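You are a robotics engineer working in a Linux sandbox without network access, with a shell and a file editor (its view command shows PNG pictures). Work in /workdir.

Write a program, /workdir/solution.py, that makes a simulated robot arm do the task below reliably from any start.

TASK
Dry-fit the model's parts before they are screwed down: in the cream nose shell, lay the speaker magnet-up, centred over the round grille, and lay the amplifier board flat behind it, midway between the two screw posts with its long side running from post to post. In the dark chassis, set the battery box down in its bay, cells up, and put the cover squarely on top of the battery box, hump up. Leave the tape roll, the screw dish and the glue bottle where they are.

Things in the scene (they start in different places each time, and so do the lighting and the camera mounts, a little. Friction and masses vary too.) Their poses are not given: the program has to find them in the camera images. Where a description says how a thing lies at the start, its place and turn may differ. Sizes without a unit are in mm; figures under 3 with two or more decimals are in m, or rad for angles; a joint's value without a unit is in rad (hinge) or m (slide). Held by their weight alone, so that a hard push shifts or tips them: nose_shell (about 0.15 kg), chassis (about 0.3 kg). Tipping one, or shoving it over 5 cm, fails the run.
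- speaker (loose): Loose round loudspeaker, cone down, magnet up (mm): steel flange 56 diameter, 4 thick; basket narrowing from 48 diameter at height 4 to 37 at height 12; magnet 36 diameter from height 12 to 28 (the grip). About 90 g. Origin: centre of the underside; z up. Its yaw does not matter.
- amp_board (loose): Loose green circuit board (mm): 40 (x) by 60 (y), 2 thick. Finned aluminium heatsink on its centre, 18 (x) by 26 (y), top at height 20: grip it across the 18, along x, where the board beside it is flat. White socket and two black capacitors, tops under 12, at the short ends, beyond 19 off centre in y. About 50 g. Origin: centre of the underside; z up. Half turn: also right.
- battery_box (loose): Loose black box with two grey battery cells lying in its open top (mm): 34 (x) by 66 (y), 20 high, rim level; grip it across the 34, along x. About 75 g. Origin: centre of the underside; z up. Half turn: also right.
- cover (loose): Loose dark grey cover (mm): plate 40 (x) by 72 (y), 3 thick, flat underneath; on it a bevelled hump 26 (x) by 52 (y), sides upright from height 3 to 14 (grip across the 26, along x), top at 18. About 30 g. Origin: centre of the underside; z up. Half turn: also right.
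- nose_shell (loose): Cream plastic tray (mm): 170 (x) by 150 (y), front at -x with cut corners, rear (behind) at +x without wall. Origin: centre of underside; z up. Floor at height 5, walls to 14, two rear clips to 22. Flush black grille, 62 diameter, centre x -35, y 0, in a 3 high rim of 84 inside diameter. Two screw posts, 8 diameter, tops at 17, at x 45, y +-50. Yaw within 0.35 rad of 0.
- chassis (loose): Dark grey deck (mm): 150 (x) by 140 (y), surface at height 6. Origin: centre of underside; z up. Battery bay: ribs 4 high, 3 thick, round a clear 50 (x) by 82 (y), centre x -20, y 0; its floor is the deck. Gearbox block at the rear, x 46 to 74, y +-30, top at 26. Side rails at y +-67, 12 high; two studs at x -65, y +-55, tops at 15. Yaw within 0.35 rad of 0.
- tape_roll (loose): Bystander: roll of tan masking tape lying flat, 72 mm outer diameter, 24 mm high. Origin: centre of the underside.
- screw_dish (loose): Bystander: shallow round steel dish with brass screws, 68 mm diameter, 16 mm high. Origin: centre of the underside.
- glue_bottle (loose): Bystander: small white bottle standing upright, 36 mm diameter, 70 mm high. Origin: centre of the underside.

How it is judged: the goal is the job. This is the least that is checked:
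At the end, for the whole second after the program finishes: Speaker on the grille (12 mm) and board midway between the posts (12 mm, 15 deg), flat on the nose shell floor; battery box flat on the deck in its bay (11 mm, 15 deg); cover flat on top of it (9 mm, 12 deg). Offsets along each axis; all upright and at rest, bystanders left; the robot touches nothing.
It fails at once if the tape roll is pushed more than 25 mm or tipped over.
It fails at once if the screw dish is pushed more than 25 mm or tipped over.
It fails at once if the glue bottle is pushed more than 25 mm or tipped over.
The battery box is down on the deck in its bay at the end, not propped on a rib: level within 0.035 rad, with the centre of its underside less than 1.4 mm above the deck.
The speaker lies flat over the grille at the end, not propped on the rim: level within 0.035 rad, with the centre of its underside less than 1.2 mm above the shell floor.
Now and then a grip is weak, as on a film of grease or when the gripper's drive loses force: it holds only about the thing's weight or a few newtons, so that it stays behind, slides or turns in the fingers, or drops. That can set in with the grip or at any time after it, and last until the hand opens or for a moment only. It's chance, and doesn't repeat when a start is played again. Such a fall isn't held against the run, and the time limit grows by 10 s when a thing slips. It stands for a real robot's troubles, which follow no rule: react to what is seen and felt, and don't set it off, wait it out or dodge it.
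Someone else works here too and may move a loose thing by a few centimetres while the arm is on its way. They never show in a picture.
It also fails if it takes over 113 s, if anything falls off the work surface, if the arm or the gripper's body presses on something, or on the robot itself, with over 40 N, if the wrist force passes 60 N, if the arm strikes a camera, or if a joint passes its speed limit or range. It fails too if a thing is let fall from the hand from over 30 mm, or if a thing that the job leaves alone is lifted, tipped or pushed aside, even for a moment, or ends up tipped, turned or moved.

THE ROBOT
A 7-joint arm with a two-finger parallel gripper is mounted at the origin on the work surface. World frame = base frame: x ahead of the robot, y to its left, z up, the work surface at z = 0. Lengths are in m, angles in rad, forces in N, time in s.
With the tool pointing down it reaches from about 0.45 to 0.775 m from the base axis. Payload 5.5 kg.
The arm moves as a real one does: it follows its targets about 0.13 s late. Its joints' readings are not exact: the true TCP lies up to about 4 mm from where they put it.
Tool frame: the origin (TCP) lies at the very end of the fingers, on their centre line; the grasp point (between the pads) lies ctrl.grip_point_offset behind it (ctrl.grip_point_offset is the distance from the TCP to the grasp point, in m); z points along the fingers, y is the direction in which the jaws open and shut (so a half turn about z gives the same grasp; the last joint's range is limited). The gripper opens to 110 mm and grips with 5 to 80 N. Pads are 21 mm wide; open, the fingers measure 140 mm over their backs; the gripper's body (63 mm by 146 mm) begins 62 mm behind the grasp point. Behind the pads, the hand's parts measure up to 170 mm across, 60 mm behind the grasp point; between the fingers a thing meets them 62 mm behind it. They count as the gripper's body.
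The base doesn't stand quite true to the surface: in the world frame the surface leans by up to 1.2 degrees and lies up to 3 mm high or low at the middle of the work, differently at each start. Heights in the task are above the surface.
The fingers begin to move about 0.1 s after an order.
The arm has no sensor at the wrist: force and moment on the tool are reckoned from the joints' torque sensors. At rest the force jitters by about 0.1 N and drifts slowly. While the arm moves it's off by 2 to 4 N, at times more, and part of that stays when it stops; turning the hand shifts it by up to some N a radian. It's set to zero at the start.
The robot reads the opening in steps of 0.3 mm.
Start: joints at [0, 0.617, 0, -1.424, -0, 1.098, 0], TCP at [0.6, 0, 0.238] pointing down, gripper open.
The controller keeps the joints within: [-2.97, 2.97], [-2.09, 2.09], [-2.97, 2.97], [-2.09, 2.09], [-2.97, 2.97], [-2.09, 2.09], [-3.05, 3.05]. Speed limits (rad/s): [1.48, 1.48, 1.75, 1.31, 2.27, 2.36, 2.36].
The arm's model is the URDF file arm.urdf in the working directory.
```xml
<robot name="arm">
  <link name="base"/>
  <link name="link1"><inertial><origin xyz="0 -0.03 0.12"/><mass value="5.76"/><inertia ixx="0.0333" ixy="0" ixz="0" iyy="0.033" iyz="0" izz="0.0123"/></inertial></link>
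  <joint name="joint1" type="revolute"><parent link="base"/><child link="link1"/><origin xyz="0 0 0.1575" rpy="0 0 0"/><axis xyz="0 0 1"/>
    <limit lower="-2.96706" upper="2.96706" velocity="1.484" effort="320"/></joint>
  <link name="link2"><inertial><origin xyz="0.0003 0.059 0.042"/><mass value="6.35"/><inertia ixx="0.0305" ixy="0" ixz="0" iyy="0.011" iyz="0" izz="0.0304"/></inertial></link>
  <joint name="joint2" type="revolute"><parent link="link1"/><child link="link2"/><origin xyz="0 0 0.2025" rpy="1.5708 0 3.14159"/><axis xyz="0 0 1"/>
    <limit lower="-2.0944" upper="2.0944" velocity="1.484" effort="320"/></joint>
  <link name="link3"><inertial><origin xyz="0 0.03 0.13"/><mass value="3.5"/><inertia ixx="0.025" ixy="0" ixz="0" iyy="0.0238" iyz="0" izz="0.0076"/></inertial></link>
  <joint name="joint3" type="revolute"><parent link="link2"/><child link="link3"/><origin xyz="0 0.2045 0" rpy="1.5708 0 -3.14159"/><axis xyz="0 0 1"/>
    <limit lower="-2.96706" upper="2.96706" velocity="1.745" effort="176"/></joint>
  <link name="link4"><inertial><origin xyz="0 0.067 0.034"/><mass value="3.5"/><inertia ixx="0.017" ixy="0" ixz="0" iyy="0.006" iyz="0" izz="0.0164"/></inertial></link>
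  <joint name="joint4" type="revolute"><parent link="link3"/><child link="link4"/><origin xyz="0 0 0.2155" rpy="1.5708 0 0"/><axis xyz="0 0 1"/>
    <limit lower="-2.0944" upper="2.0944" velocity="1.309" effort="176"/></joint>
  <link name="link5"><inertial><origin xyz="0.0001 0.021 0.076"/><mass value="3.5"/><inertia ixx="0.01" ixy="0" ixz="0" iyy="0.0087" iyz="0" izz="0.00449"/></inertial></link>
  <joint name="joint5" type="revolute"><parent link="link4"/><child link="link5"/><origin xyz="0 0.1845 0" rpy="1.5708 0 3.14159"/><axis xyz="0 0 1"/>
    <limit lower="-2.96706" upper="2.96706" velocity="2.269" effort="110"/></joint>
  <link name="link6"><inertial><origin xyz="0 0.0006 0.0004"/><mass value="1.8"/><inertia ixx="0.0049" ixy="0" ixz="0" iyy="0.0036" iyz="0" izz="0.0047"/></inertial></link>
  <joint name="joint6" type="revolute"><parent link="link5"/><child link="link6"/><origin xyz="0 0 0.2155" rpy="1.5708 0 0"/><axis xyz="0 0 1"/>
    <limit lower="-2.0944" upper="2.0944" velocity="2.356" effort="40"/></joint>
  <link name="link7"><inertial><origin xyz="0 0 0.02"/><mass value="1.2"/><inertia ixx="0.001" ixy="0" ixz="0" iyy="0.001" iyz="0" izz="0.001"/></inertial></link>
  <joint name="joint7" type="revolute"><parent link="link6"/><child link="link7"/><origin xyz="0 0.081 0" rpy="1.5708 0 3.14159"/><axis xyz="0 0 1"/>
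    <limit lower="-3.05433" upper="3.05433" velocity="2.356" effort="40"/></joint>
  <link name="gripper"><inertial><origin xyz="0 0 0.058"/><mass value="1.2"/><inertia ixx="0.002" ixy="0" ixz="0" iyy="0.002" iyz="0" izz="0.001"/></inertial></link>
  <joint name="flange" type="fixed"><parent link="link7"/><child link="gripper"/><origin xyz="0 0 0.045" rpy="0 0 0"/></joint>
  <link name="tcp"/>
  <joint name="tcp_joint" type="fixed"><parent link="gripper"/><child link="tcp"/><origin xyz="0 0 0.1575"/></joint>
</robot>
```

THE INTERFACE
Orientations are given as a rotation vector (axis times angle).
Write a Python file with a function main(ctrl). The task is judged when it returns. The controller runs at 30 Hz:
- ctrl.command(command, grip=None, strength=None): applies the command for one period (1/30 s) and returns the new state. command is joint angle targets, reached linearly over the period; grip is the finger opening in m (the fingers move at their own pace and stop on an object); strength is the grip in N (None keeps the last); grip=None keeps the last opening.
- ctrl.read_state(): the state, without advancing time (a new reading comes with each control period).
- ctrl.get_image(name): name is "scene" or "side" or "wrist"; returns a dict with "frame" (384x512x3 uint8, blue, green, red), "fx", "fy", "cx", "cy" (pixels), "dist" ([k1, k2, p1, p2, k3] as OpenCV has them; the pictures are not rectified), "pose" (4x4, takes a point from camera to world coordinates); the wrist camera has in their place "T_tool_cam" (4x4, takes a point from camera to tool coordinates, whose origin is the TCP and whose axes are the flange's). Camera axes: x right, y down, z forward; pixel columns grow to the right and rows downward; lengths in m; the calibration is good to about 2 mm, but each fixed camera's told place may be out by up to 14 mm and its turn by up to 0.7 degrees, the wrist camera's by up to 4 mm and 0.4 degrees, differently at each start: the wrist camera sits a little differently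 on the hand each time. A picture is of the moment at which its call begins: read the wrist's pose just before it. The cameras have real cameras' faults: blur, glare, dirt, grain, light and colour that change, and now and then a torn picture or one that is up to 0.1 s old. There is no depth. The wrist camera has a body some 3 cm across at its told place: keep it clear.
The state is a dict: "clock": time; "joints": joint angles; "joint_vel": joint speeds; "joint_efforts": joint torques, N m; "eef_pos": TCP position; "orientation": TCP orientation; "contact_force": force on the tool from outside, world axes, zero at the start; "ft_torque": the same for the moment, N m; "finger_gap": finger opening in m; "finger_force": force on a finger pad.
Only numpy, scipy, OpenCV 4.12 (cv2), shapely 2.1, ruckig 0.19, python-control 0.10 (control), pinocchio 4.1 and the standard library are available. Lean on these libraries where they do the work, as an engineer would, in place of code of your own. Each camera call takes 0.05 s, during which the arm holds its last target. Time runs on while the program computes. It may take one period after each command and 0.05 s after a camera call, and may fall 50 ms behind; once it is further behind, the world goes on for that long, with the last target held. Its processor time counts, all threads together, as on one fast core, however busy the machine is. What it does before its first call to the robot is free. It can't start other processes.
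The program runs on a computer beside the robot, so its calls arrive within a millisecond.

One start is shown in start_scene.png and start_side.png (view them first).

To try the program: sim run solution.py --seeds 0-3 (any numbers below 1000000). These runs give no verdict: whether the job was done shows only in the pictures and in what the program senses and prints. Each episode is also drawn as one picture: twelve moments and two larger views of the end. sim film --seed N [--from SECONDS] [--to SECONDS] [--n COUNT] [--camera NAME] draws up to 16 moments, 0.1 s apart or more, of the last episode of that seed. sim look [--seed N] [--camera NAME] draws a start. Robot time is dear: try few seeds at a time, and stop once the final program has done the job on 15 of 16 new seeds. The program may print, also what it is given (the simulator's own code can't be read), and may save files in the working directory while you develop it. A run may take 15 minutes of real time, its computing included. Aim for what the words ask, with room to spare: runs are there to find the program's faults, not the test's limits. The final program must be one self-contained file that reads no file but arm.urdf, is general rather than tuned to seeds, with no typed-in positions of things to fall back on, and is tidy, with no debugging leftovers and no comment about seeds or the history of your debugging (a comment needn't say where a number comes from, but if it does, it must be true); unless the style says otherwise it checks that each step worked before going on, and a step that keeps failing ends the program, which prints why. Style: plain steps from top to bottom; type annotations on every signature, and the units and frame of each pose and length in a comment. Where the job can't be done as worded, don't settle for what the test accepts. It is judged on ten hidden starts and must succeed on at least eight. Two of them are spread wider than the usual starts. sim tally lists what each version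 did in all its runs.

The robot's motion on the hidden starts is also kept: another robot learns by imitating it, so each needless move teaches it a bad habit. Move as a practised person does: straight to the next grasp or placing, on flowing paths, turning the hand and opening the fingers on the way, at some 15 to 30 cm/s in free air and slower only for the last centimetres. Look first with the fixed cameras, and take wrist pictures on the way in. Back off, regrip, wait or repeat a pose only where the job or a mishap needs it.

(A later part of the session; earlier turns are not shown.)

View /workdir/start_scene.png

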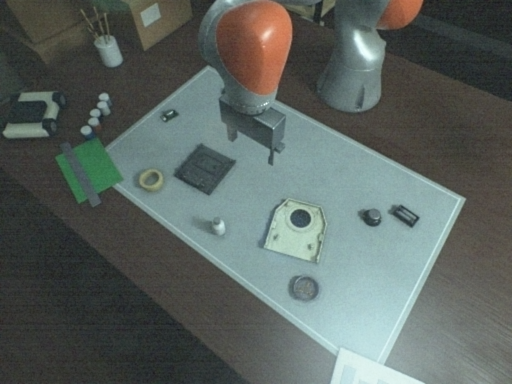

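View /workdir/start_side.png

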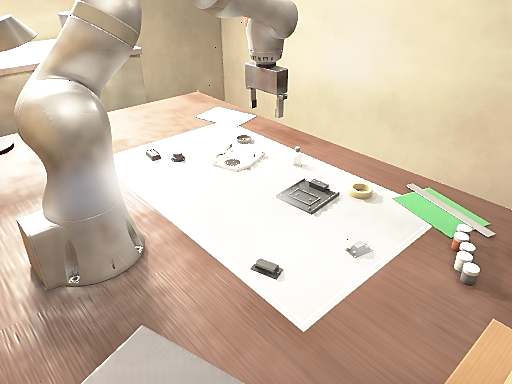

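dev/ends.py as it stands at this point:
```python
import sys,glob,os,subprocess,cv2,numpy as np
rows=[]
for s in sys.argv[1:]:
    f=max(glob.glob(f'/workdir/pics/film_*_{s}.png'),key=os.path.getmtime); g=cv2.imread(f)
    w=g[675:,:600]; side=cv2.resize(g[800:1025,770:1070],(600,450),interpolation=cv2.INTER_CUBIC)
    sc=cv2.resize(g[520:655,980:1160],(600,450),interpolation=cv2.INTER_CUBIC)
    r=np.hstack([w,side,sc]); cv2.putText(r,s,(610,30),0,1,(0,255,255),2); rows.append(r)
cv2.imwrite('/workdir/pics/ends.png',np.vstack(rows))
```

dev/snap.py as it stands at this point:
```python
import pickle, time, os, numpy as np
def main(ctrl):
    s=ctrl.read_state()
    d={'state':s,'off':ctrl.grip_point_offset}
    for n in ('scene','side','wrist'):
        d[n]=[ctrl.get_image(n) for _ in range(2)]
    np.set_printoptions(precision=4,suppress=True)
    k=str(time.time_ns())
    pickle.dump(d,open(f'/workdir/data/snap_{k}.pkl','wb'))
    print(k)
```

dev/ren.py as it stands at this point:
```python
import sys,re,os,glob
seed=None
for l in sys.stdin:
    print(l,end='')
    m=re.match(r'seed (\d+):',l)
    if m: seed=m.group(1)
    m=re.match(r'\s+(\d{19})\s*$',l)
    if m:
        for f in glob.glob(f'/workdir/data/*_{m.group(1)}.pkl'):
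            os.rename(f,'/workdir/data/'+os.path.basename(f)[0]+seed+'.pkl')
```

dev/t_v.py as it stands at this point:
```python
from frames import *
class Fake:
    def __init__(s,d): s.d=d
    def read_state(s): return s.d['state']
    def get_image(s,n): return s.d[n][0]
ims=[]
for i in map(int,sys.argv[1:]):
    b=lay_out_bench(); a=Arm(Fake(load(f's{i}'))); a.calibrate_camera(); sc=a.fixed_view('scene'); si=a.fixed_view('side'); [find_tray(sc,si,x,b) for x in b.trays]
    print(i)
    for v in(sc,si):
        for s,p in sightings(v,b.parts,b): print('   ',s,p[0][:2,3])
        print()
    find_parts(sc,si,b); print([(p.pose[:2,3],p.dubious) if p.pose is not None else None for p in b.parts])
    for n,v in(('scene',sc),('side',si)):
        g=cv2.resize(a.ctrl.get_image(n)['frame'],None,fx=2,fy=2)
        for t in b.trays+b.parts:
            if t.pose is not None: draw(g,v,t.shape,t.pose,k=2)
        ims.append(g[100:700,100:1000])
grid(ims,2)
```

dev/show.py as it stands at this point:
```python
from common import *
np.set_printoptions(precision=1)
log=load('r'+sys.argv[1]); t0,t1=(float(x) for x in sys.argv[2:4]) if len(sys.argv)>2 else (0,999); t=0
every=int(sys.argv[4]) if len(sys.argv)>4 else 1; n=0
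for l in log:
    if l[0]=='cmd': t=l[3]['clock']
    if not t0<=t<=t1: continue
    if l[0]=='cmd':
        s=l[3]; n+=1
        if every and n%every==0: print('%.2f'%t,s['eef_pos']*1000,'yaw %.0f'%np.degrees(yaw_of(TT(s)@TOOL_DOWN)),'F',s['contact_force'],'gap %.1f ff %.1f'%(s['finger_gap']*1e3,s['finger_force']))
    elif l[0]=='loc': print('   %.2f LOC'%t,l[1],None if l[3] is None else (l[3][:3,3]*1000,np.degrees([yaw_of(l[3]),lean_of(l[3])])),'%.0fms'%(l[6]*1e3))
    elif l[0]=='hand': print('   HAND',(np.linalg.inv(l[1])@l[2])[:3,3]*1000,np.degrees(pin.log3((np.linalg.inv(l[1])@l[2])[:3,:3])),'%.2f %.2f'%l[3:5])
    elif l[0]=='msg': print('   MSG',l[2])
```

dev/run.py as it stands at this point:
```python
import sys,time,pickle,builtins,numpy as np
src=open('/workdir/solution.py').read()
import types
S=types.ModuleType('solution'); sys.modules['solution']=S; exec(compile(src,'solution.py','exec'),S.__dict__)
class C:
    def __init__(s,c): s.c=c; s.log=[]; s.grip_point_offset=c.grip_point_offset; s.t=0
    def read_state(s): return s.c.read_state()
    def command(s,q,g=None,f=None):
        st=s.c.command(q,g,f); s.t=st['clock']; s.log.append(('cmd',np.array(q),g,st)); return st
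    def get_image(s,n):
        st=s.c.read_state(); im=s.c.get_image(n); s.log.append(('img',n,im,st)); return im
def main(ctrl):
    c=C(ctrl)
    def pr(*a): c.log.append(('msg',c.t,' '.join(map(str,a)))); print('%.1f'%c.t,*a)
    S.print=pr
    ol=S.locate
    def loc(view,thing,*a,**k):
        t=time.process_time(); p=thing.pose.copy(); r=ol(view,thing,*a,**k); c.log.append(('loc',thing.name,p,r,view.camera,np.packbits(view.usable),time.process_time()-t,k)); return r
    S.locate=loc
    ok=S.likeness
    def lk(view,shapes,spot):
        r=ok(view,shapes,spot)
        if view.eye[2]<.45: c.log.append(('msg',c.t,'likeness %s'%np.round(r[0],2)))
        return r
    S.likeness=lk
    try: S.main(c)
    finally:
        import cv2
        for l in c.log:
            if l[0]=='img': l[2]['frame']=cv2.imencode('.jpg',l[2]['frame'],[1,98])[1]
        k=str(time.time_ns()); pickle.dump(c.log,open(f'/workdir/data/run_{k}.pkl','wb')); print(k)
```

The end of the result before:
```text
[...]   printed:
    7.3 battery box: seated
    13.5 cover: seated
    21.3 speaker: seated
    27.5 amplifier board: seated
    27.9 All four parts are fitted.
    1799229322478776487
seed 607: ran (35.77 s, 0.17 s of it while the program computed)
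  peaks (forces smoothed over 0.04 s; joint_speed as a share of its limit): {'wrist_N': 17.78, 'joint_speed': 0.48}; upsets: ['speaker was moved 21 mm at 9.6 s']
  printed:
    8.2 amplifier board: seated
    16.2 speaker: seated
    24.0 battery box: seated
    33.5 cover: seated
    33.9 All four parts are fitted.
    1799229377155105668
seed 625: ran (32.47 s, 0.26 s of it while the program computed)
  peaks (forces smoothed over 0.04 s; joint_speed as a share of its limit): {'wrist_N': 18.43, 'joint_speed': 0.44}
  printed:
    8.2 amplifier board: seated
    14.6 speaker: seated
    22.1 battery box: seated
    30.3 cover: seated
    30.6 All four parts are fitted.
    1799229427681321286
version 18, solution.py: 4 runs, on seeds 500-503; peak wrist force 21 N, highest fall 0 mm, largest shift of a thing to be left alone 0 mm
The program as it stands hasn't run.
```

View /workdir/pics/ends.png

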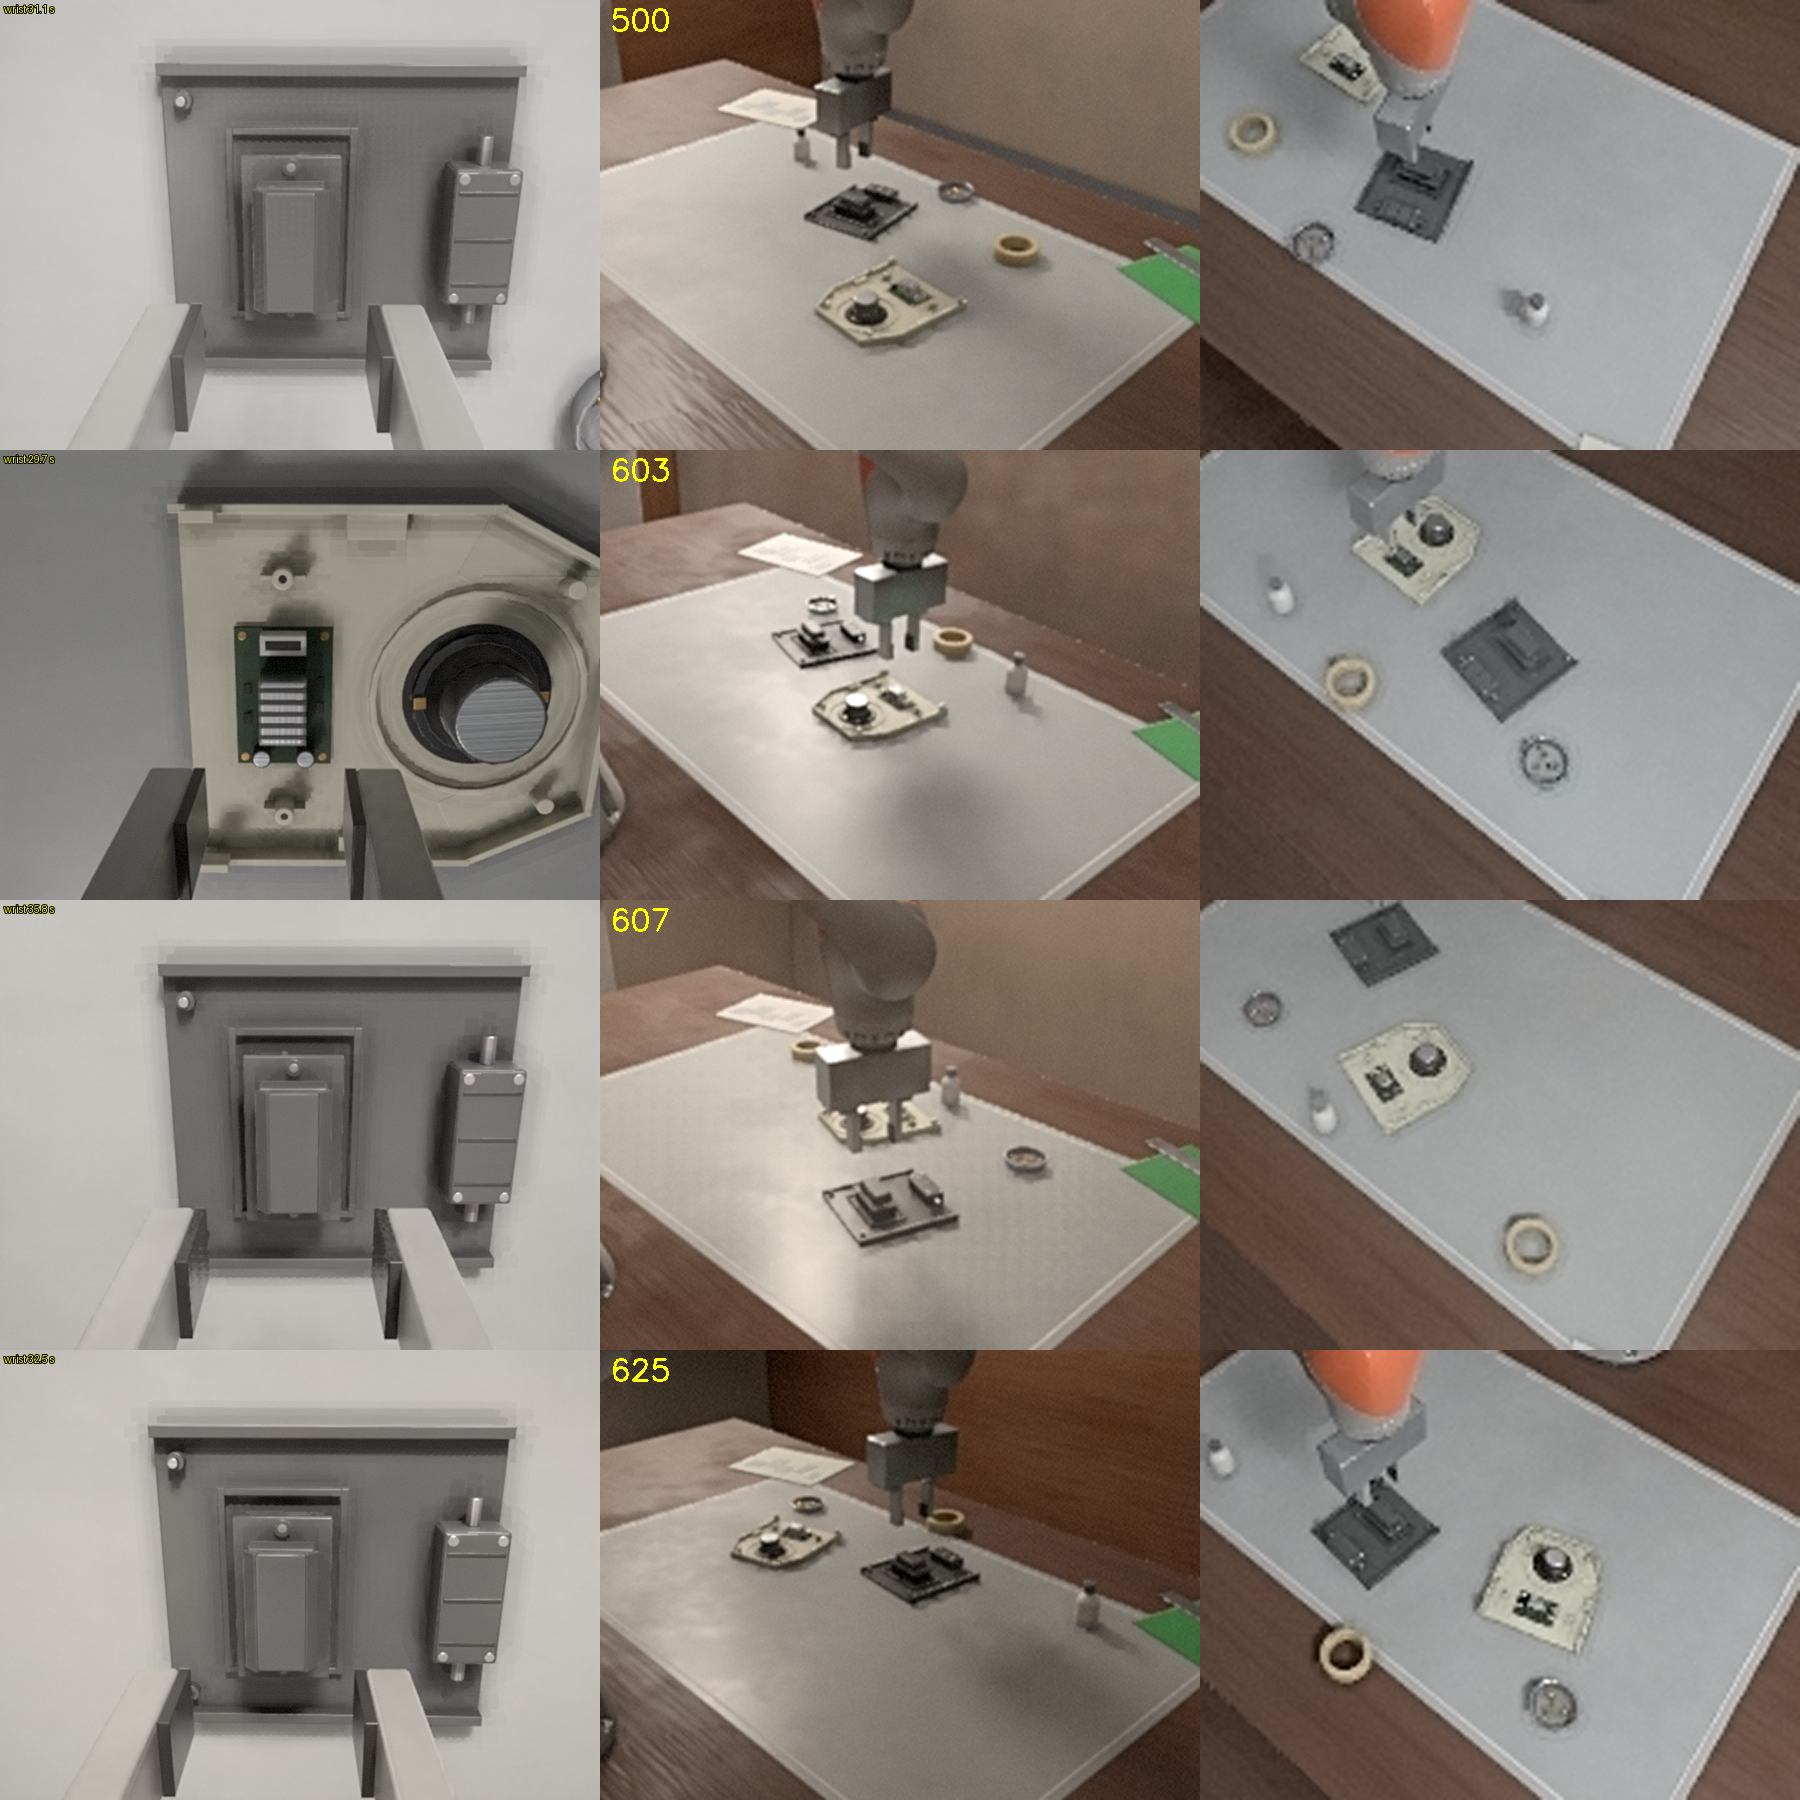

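```bash
cd /workdir; export OMP_NUM_THREADS=1 OPENBLAS_NUM_THREADS=1; awk 'length>120' solution.py; sim run solution.py --seeds 700-703 | grep -v drawn; python3 dev/ends.py 700 701 702 703; sim tally | tail -1
```

View /workdir/pics/ends.png

```text
seed 700: ran (34.78 s, 0.28 s of it while the program computed)
  peaks (forces smoothed over 0.04 s; joint_speed as a share of its limit): {'wrist_N': 24.22, 'joint_speed': 0.48}; upsets: ['speaker was moved 31 mm at 6.2 s']
  printed:
    battery box: seated
    amplifier board: seated
    speaker: seated
    cover: seated
    All four parts are fitted.
seed 701: ran (33.05 s, 0.2 s of it while the program computed)
  peaks (forces smoothed over 0.04 s; joint_speed as a share of its limit): {'wrist_N': 19.91, 'joint_speed': 0.62}; upsets: ['speaker was moved 23 mm at 7.1 s']
  printed:
    battery box: seated
    cover: seated
    speaker: seated
    amplifier board: seated
    All four parts are fitted.
seed 702: ran (34.97 s, 0.2 s of it while the program computed)
  peaks (forces smoothed over 0.04 s; joint_speed as a share of its limit): {'wrist_N': 25.88, 'joint_speed': 0.4}
  printed:
    battery box: seated
    cover: seated
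    speaker: seated
    amplifier board: seated
    All four parts are fitted.
seed 703: ran (41.56 s, 0.28 s of it while the program computed)
  peaks (forces smoothed over 0.04 s; joint_speed as a share of its limit): {'wrist_N': 25.39, 'joint_speed': 0.59}
  printed:
    amplifier board: it slipped from the fingers
    amplifier board: seated
    speaker: seated
    battery box: the wrist camera cannot make out the battery box
    battery box: seated
    cover: it slipped from the fingers
    cover: seated
    All four parts are fitted.
4 run
version 19, solution.py as it stands: 4 runs, on seeds 700-703; peak wrist force 26 N, highest fall 0 mm, largest shift of a thing to be left alone 0 mm
```

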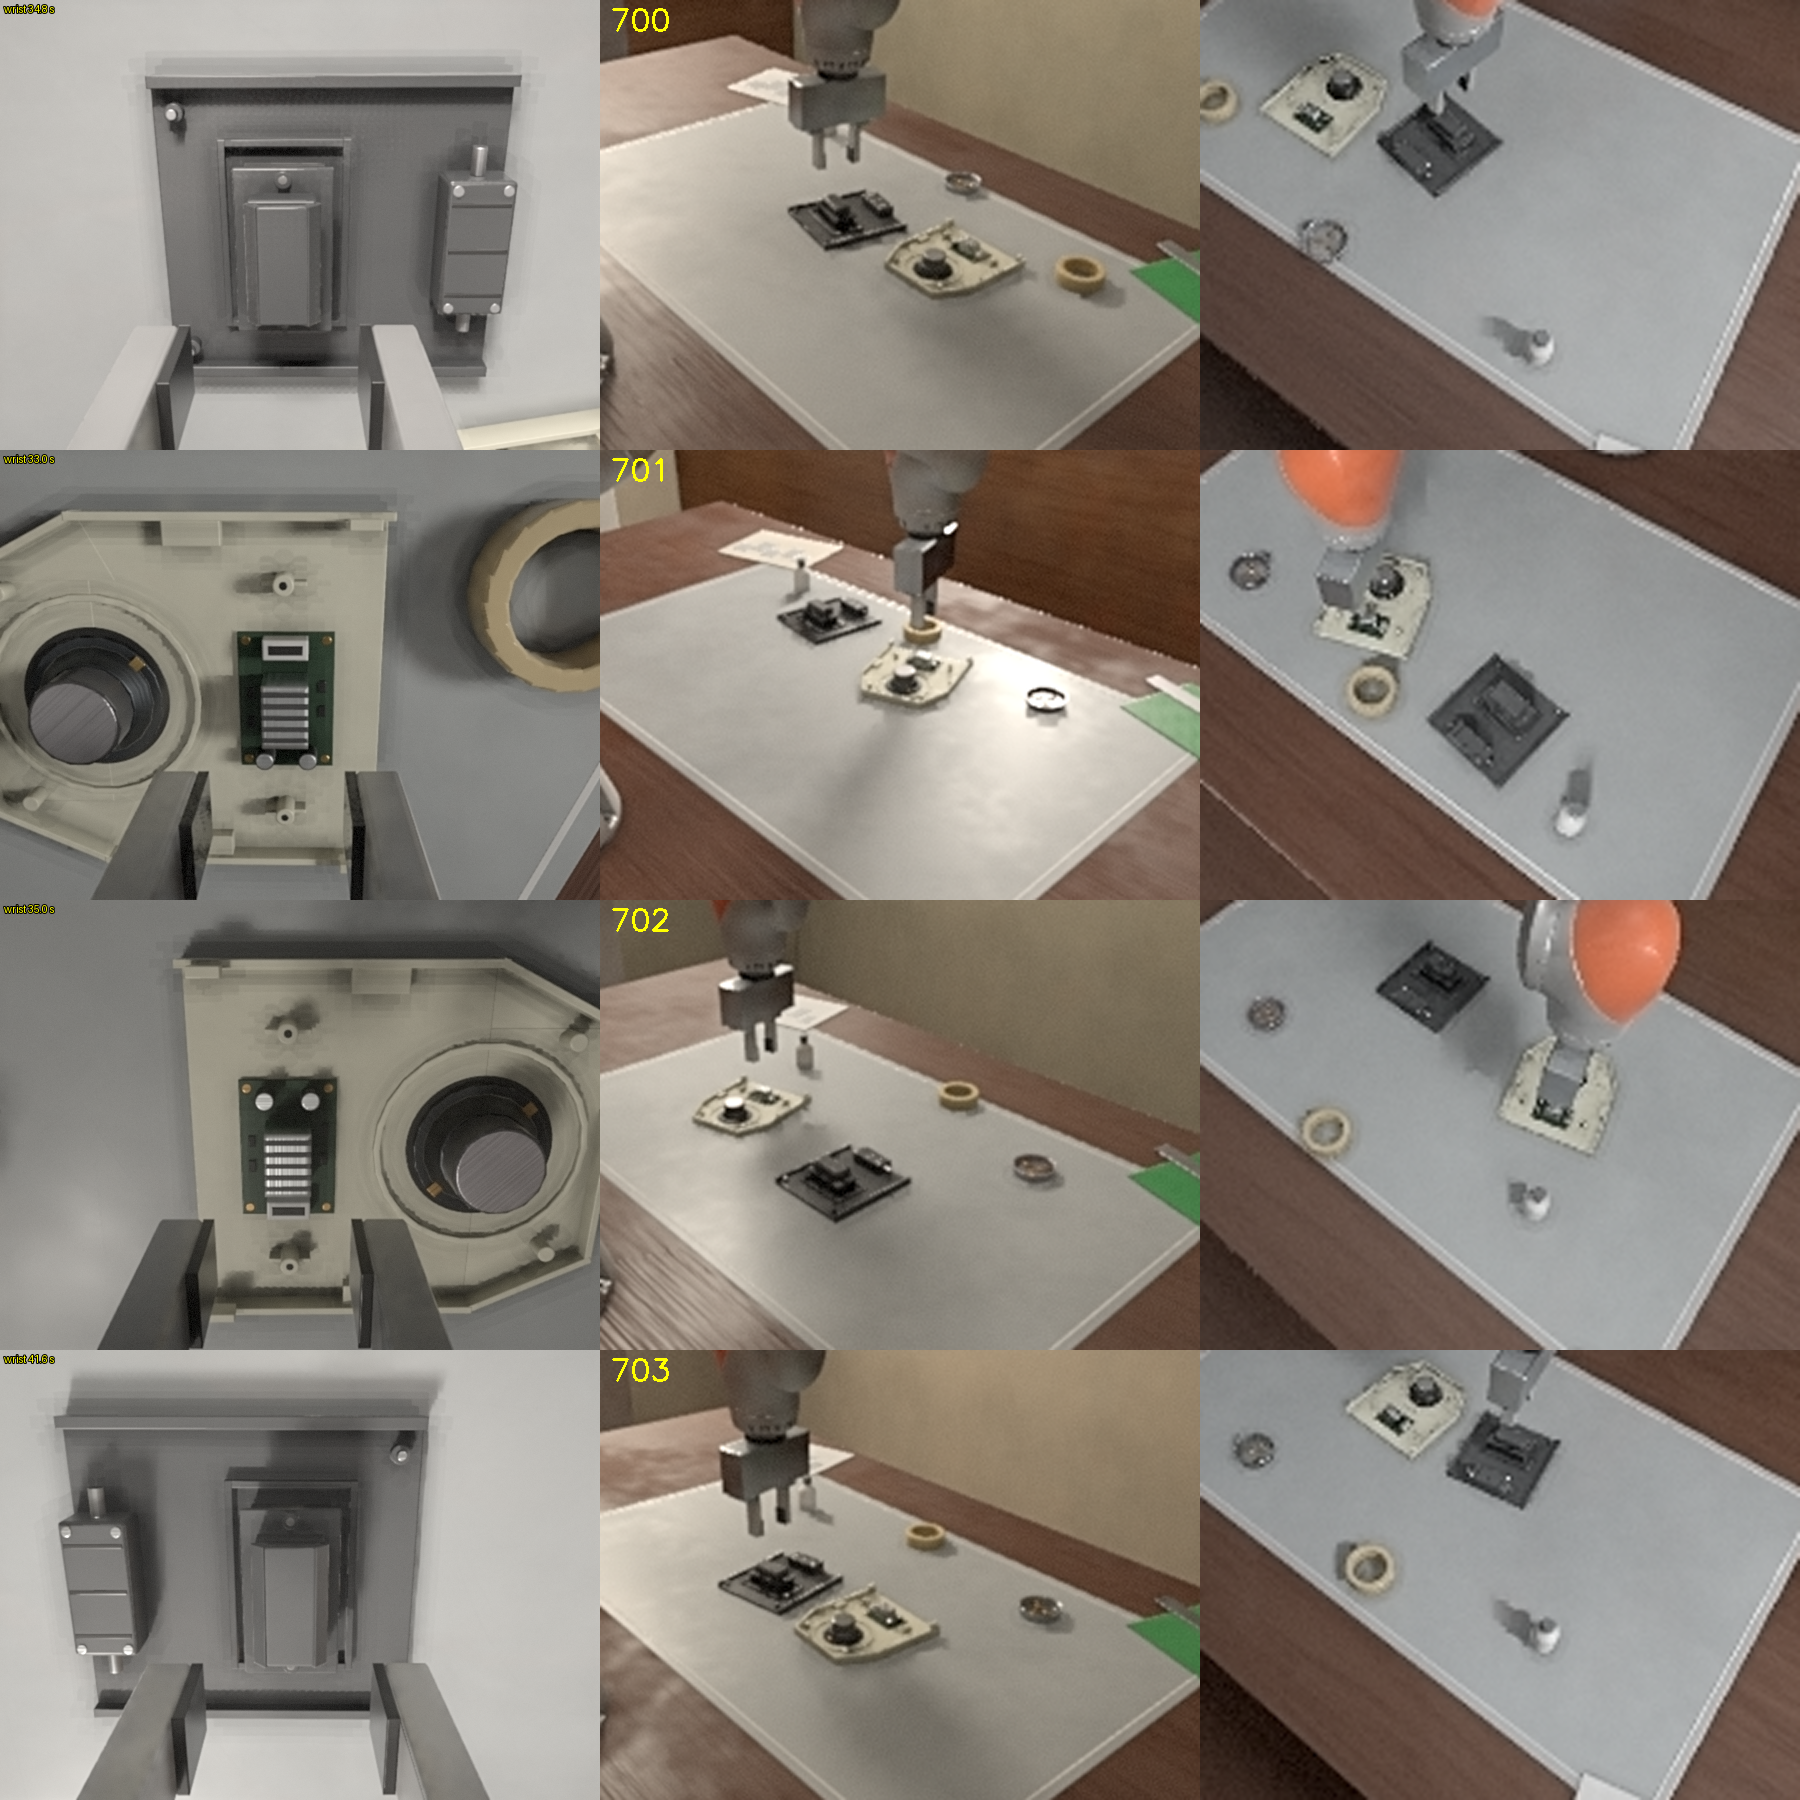

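```bash
cd /workdir; export OMP_NUM_THREADS=1 OPENBLAS_NUM_THREADS=1; sim film --seed 703 --from 15 --to 27 --n 16 --camera wrist; cp $(ls -t pics/part_*703.png | head -1) pics/r.png; sim run solution.py --seeds 704-707 | grep -v drawn; python3 dev/ends.py 704 705 706 707; sim tally | tail -1
```

View /workdir/pics/r.png

View /workdir/pics/ends.png

```text
picture: /workdir/pics/part_14_703.png
seed 704: ran (33.42 s, 0.17 s of it while the program computed)
  peaks (forces smoothed over 0.04 s; joint_speed as a share of its limit): {'wrist_N': 21.06, 'joint_speed': 0.59}; upsets: ['speaker was moved 15 mm at 1.9 s']
  printed:
    battery box: seated
    speaker: seated
    cover: seated
    amplifier board: seated
    All four parts are fitted.
seed 705: ran (35.63 s, 0.14 s of it while the program computed)
  peaks (forces smoothed over 0.04 s; joint_speed as a share of its limit): {'wrist_N': 15.32, 'joint_speed': 0.36}; upsets: ['speaker was moved 32 mm at 1.2 s']
  printed:
    battery box: seated
    speaker: seated
    amplifier board: seated
    cover: it slipped from the fingers
    cover: seated
    All four parts are fitted.
seed 706: ran (33.34 s, 0.17 s of it while the program computed)
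  peaks (forces smoothed over 0.04 s; joint_speed as a share of its limit): {'wrist_N': 24.63, 'joint_speed': 0.36}
  printed:
    speaker: seated
    amplifier board: seated
    battery box: seated
    cover: seated
    All four parts are fitted.
seed 707: ran (24.99 s, 0.17 s of it while the program computed)
  peaks (forces smoothed over 0.04 s; joint_speed as a share of its limit): {'wrist_N': 2.94, 'joint_speed': 0.43}
  printed:
    amplifier board: the thing taken for it is the cover
    amplifier board: the thing taken for it is the battery box
    battery box: the fingers closed to 26 mm
    battery box: the fingers closed to 26 mm
    battery box: the fingers closed to 26 mm
    battery box: the fingers closed to 26 mm
    battery box: the fingers closed to 26 mm
    battery box: the fingers closed to 26 mm
    battery box: the fingers closed to 25 mm
    battery box: the fingers closed to 20 mm
    Stopped: the battery box keeps going wrong.
4 run
version 19, solution.py as it stands: 8 runs, on seeds 700-707; peak wrist force 26 N, highest fall 0 mm, largest shift of a thing to be left alone 0 mm
```

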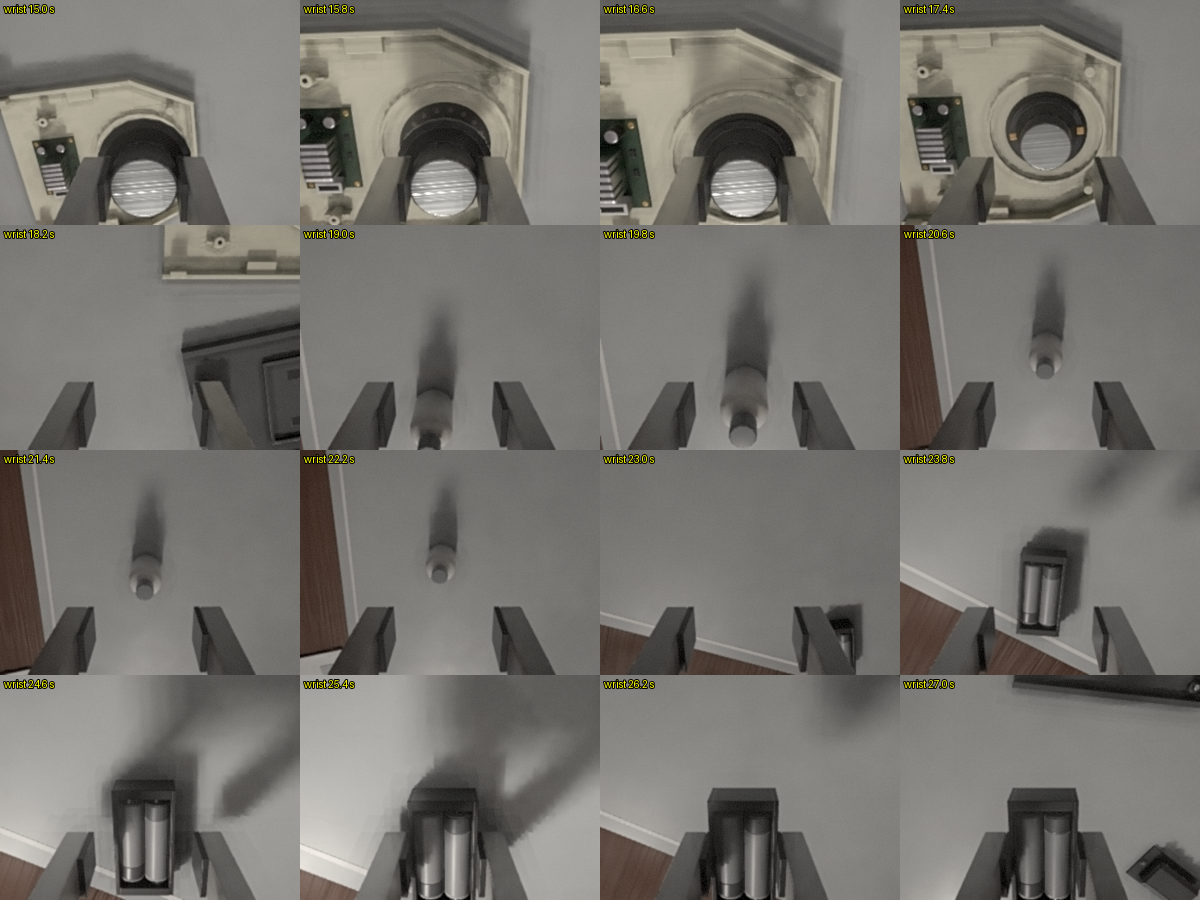

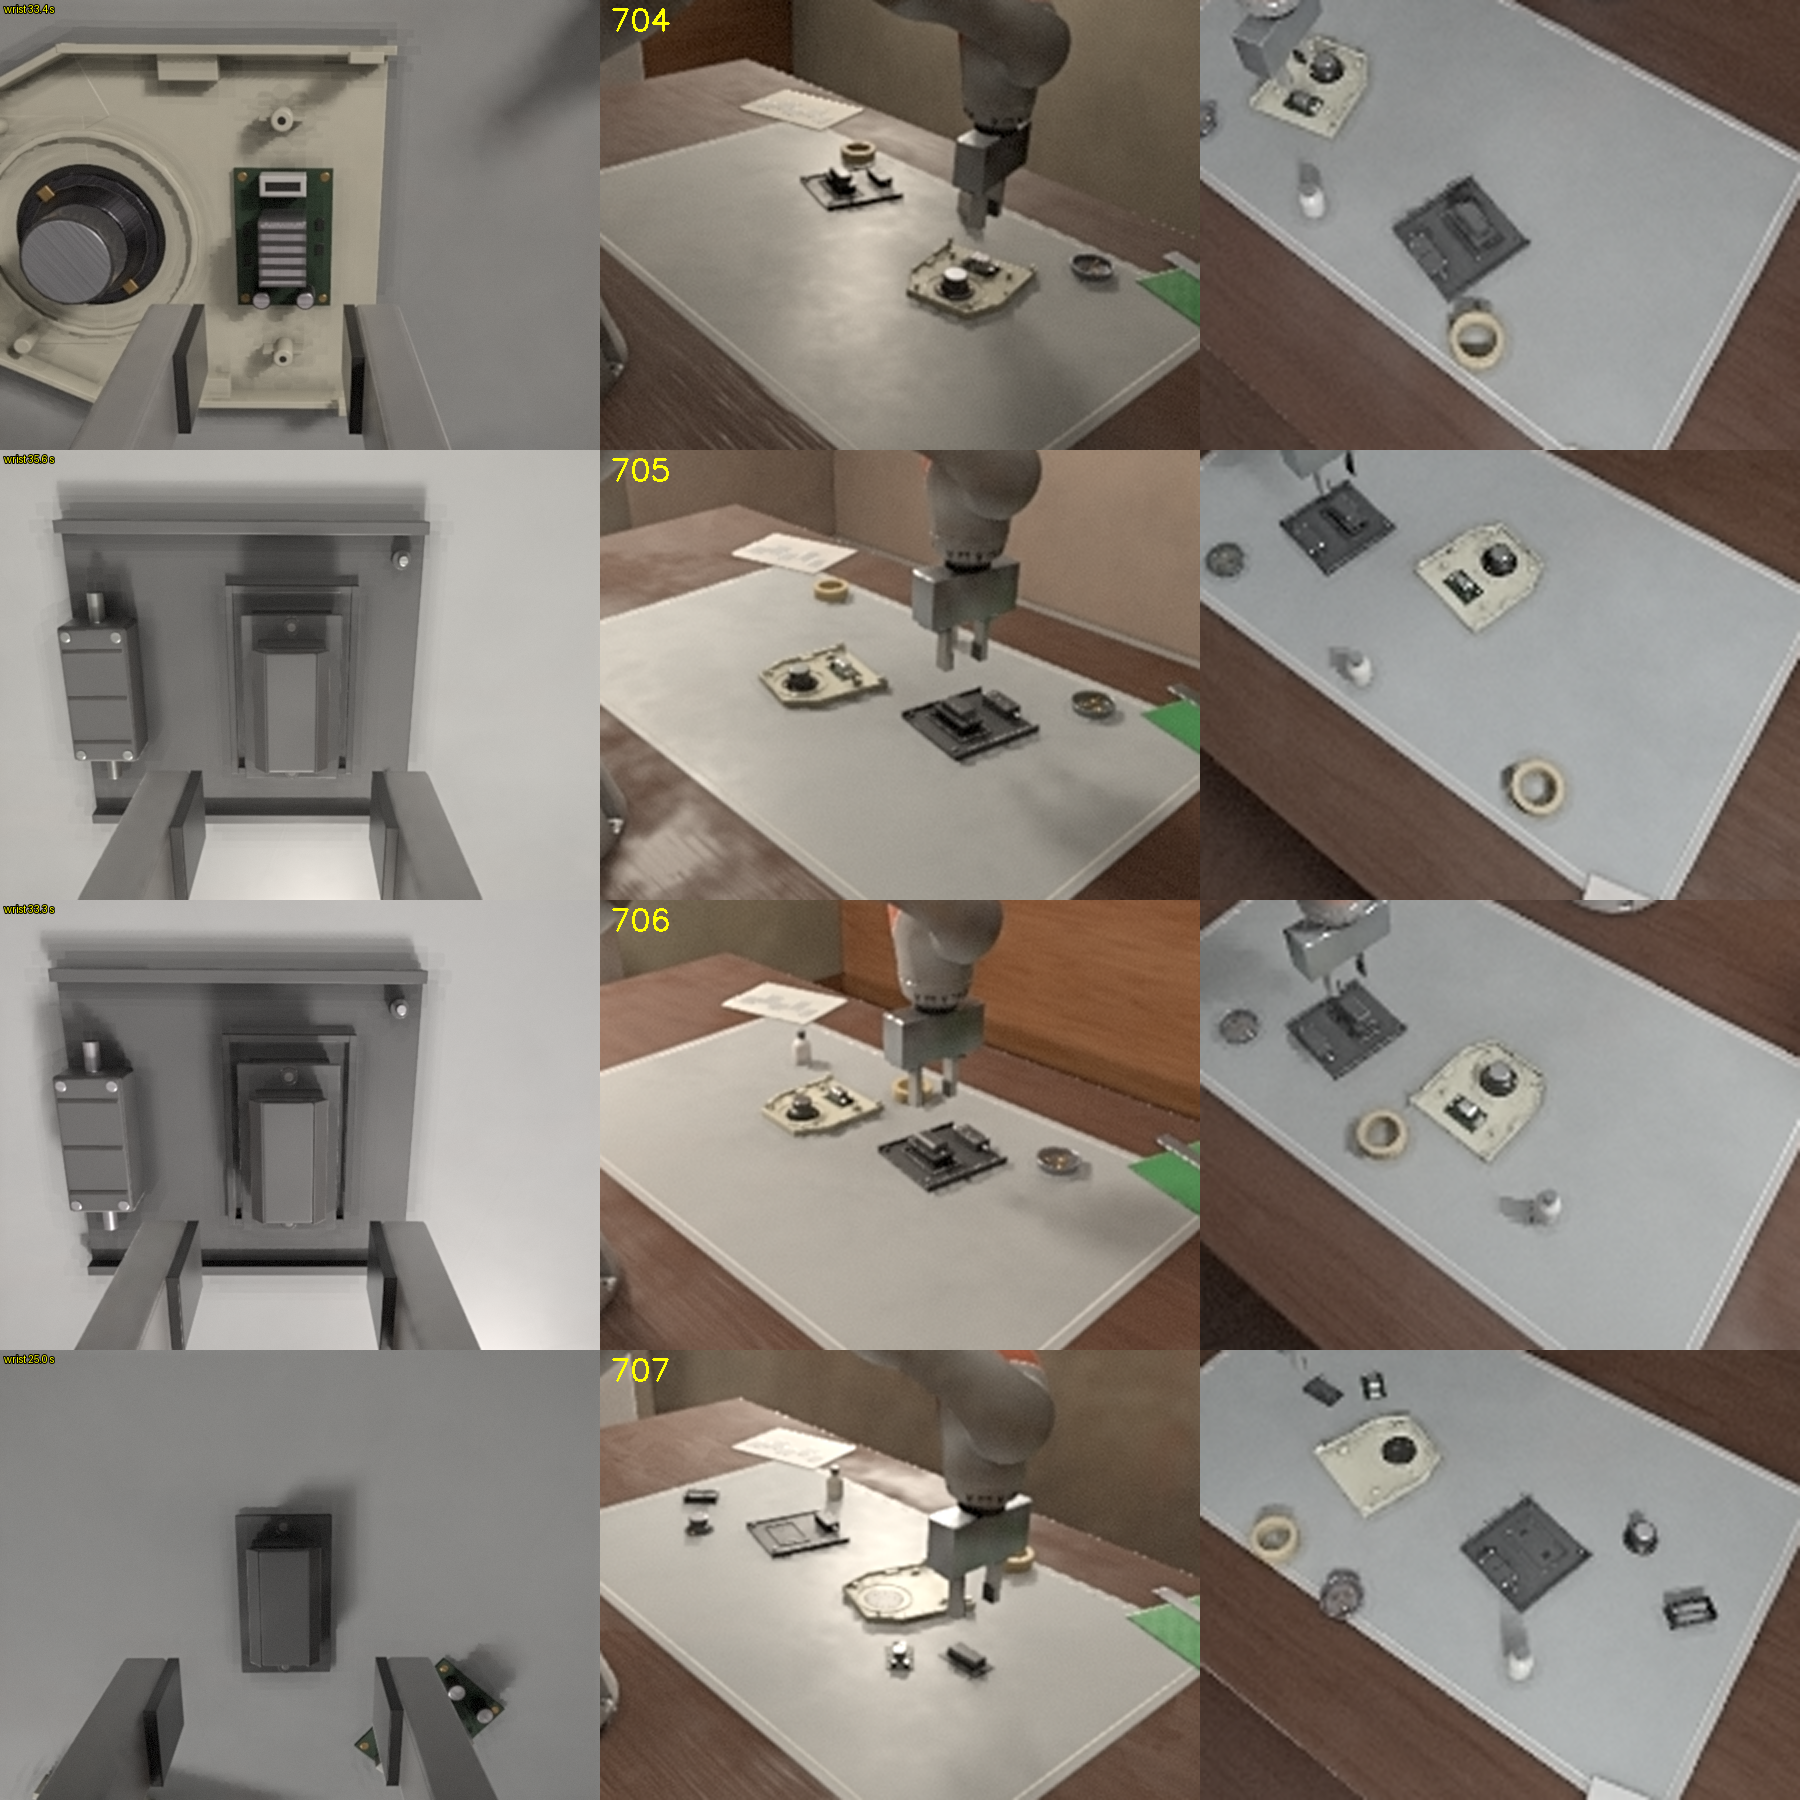

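```bash
cd /workdir; export OMP_NUM_THREADS=1 OPENBLAS_NUM_THREADS=1; cp solution.py dev/v19.py; for s in 703 707; do sim run dev/snap.py --seeds $s | python3 dev/ren.py >/dev/null; done; python3 dev/t_v.py 703 707; sed "s/    try: S.main(c)/    S.MOST_MISHAPS=2\n    try: S.main(c)/" dev/run.py > dev/run2.py; sim run dev/run2.py --seeds 707 | python3 dev/ren.py; python3 dev/show.py 707 0 9 0
```

View /workdir/pics/r.png

```text
703
    [0.79 0.85 0.84 0.94] [0.34 0.27]
    [0.67 0.67 0.7  0.67] [0.42 0.45]
    [0.8  0.95 0.58 0.79] [ 0.57 -0.37]
    [0.74 0.81 0.74 0.88] [0.68 0.25]

    [0.48 0.6  0.69 0.61] [0.4  0.45]
    [0.96 0.83 0.63 0.81] [ 0.33 -0.31]
    [0.78 0.92 0.52 0.76] [0.32 0.28]
    [0.79 0.79 0.66 0.81] [ 0.7  -0.26]
    [0.83 0.99 0.61 0.85] [ 0.56 -0.36]
    [0.49 0.53 0.59 0.67] [0.66 0.25]

[(array([ 0.34, -0.32]), True), (array([ 0.57, -0.37]), np.False_), (array([0.69, 0.25]), np.True_), (array([0.33, 0.28]), np.False_)]
707
    [0.79 0.88 0.82 0.98] [ 0.52 -0.27]
    [0.55 0.67 0.7  0.81] [0.71 0.26]
    [0.74 0.64 0.64 0.62] [0.45 0.33]
    [0.5  0.54 0.75 0.66] [0.51 0.46]

    [0.58 0.65 0.75 0.64] [0.5  0.39]
    [0.93 0.82 0.6  0.84] [0.43 0.28]
    [0.8  0.82 0.6  0.79] [ 0.47 -0.33]

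[(array([0.45, 0.33]), np.True_), (array([ 0.49, -0.27]), True), (array([0.53, 0.45]), np.True_), (array([ 0.52, -0.27]), np.False_)]
seed 707: ran (12.71 s, 0.17 s of it while the program computed)
  peaks (forces smoothed over 0.04 s; joint_speed as a share of its limit): {'wrist_N': 2.83, 'joint_speed': 0.43}
  printed:
    2.4 amplifier board: the thing taken for it is the cover
    2.7 amplifier board: the thing taken for it is the battery box
    5.5 battery box: the fingers closed to 26 mm
    8.1 battery box: the fingers closed to 26 mm
    10.9 battery box: the fingers closed to 26 mm
    10.9 Stopped: the battery box keeps going wrong.
    1799229861847768678
seed 707 drawn, picture: /workdir/pics/film_158_707.png
1 run
   0.00 LOC chassis (array([585.4, 181.3,   4. ]), array([-15.2,   0. ])) 44ms
   0.00 LOC nose shell (array([ 576.4, -108.4,   -2.5]), array([-18.8,   0. ])) 48ms
   2.01 LOC amplifier board None 44ms
   2.19 LOC amplifier board (array([ 511. , -304. ,   -5.7]), array([-4.2,  0. ])) 40ms
   2.38 LOC amplifier board (array([ 510.8, -304.2,   -4.8]), array([-4.1,  0. ])) 40ms
   MSG likeness [0.73 0.78 0.89 0.91 0.7 ]
   MSG amplifier board: the thing taken for it is the cover
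   2.56 LOC amplifier board (array([ 511.6, -291.4,   -5.4]), array([-3.9,  0. ])) 41ms
   2.74 LOC amplifier board (array([ 511.3, -291.7,   -4.7]), array([-4.4,  0. ])) 40ms
   MSG likeness [0.54 0.68 0.66 0.44]
   MSG amplifier board: the thing taken for it is the battery box
   2.92 LOC battery box (array([ 512.2, -302.8,   -8.7]), array([175.7,   0. ])) 36ms
   3.11 LOC battery box (array([ 511.2, -303.9,   -6.8]), array([176.,   0.])) 44ms
   3.29 LOC battery box (array([ 510.5, -303.6,   -7.3]), array([176.2,   0. ])) 32ms
   3.48 LOC battery box (array([ 512.3, -300.9,   -4.4]), array([-4.,  0.])) 40ms
   3.66 LOC battery box (array([ 510.8, -303.3,   -7.4]), array([-4.1,  0. ])) 36ms
   3.84 LOC battery box (array([ 511.2, -305.6,   -8.8]), array([-4.,  0.])) 38ms
   4.03 LOC battery box (array([ 509.7, -307.4,   -1.7]), array([-3.8,  0. ])) 36ms
   4.21 LOC battery box (array([ 510.4, -301.6,   -4.3]), array([-3.9,  0. ])) 43ms
   MSG battery box: the fingers closed to 26 mm
   5.69 LOC battery box (array([ 510.7, -305.5,   -2. ]), array([-3.5,  0. ])) 44ms
   5.88 LOC battery box (array([ 512.2, -303.4,   -8.2]), array([-3.7,  0. ])) 44ms
   6.06 LOC battery box (array([ 511.7, -304. ,   -5.3]), array([-3.8,  0. ])) 40ms
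   MSG likeness [0.63 0.69 0.78 0.52]
   6.24 LOC battery box (array([ 511.5, -303.5,   -5.6]), array([-3.8,  0. ])) 36ms
   6.42 LOC battery box (array([ 511.5, -306. ,   -8. ]), array([-3.8,  0. ])) 40ms
   6.61 LOC battery box (array([ 511.5, -301.3,   -7.6]), array([-3.6,  0. ])) 40ms
   6.79 LOC battery box (array([ 510.8, -302.4,   -4.4]), array([-3.7,  0. ])) 48ms
   MSG battery box: the fingers closed to 26 mm
   8.21 LOC battery box (array([ 511.7, -305.1,   -7.5]), array([-3.2,  0. ])) 40ms
   8.39 LOC battery box (array([ 512.2, -303.8,   -5.5]), array([-3.2,  0. ])) 40ms
   MSG likeness [0.63 0.71 0.76 0.52]
   8.57 LOC battery box (array([ 512.7, -303.4,   -7.7]), array([-3.4,  0. ])) 44ms
   8.76 LOC battery box (array([ 512.2, -303.7,   -5.5]), array([-3.3,  0. ])) 36ms
   8.94 LOC battery box (array([ 511.5, -307.9,   -5. ]), array([-3.5,  0. ])) 40ms
```

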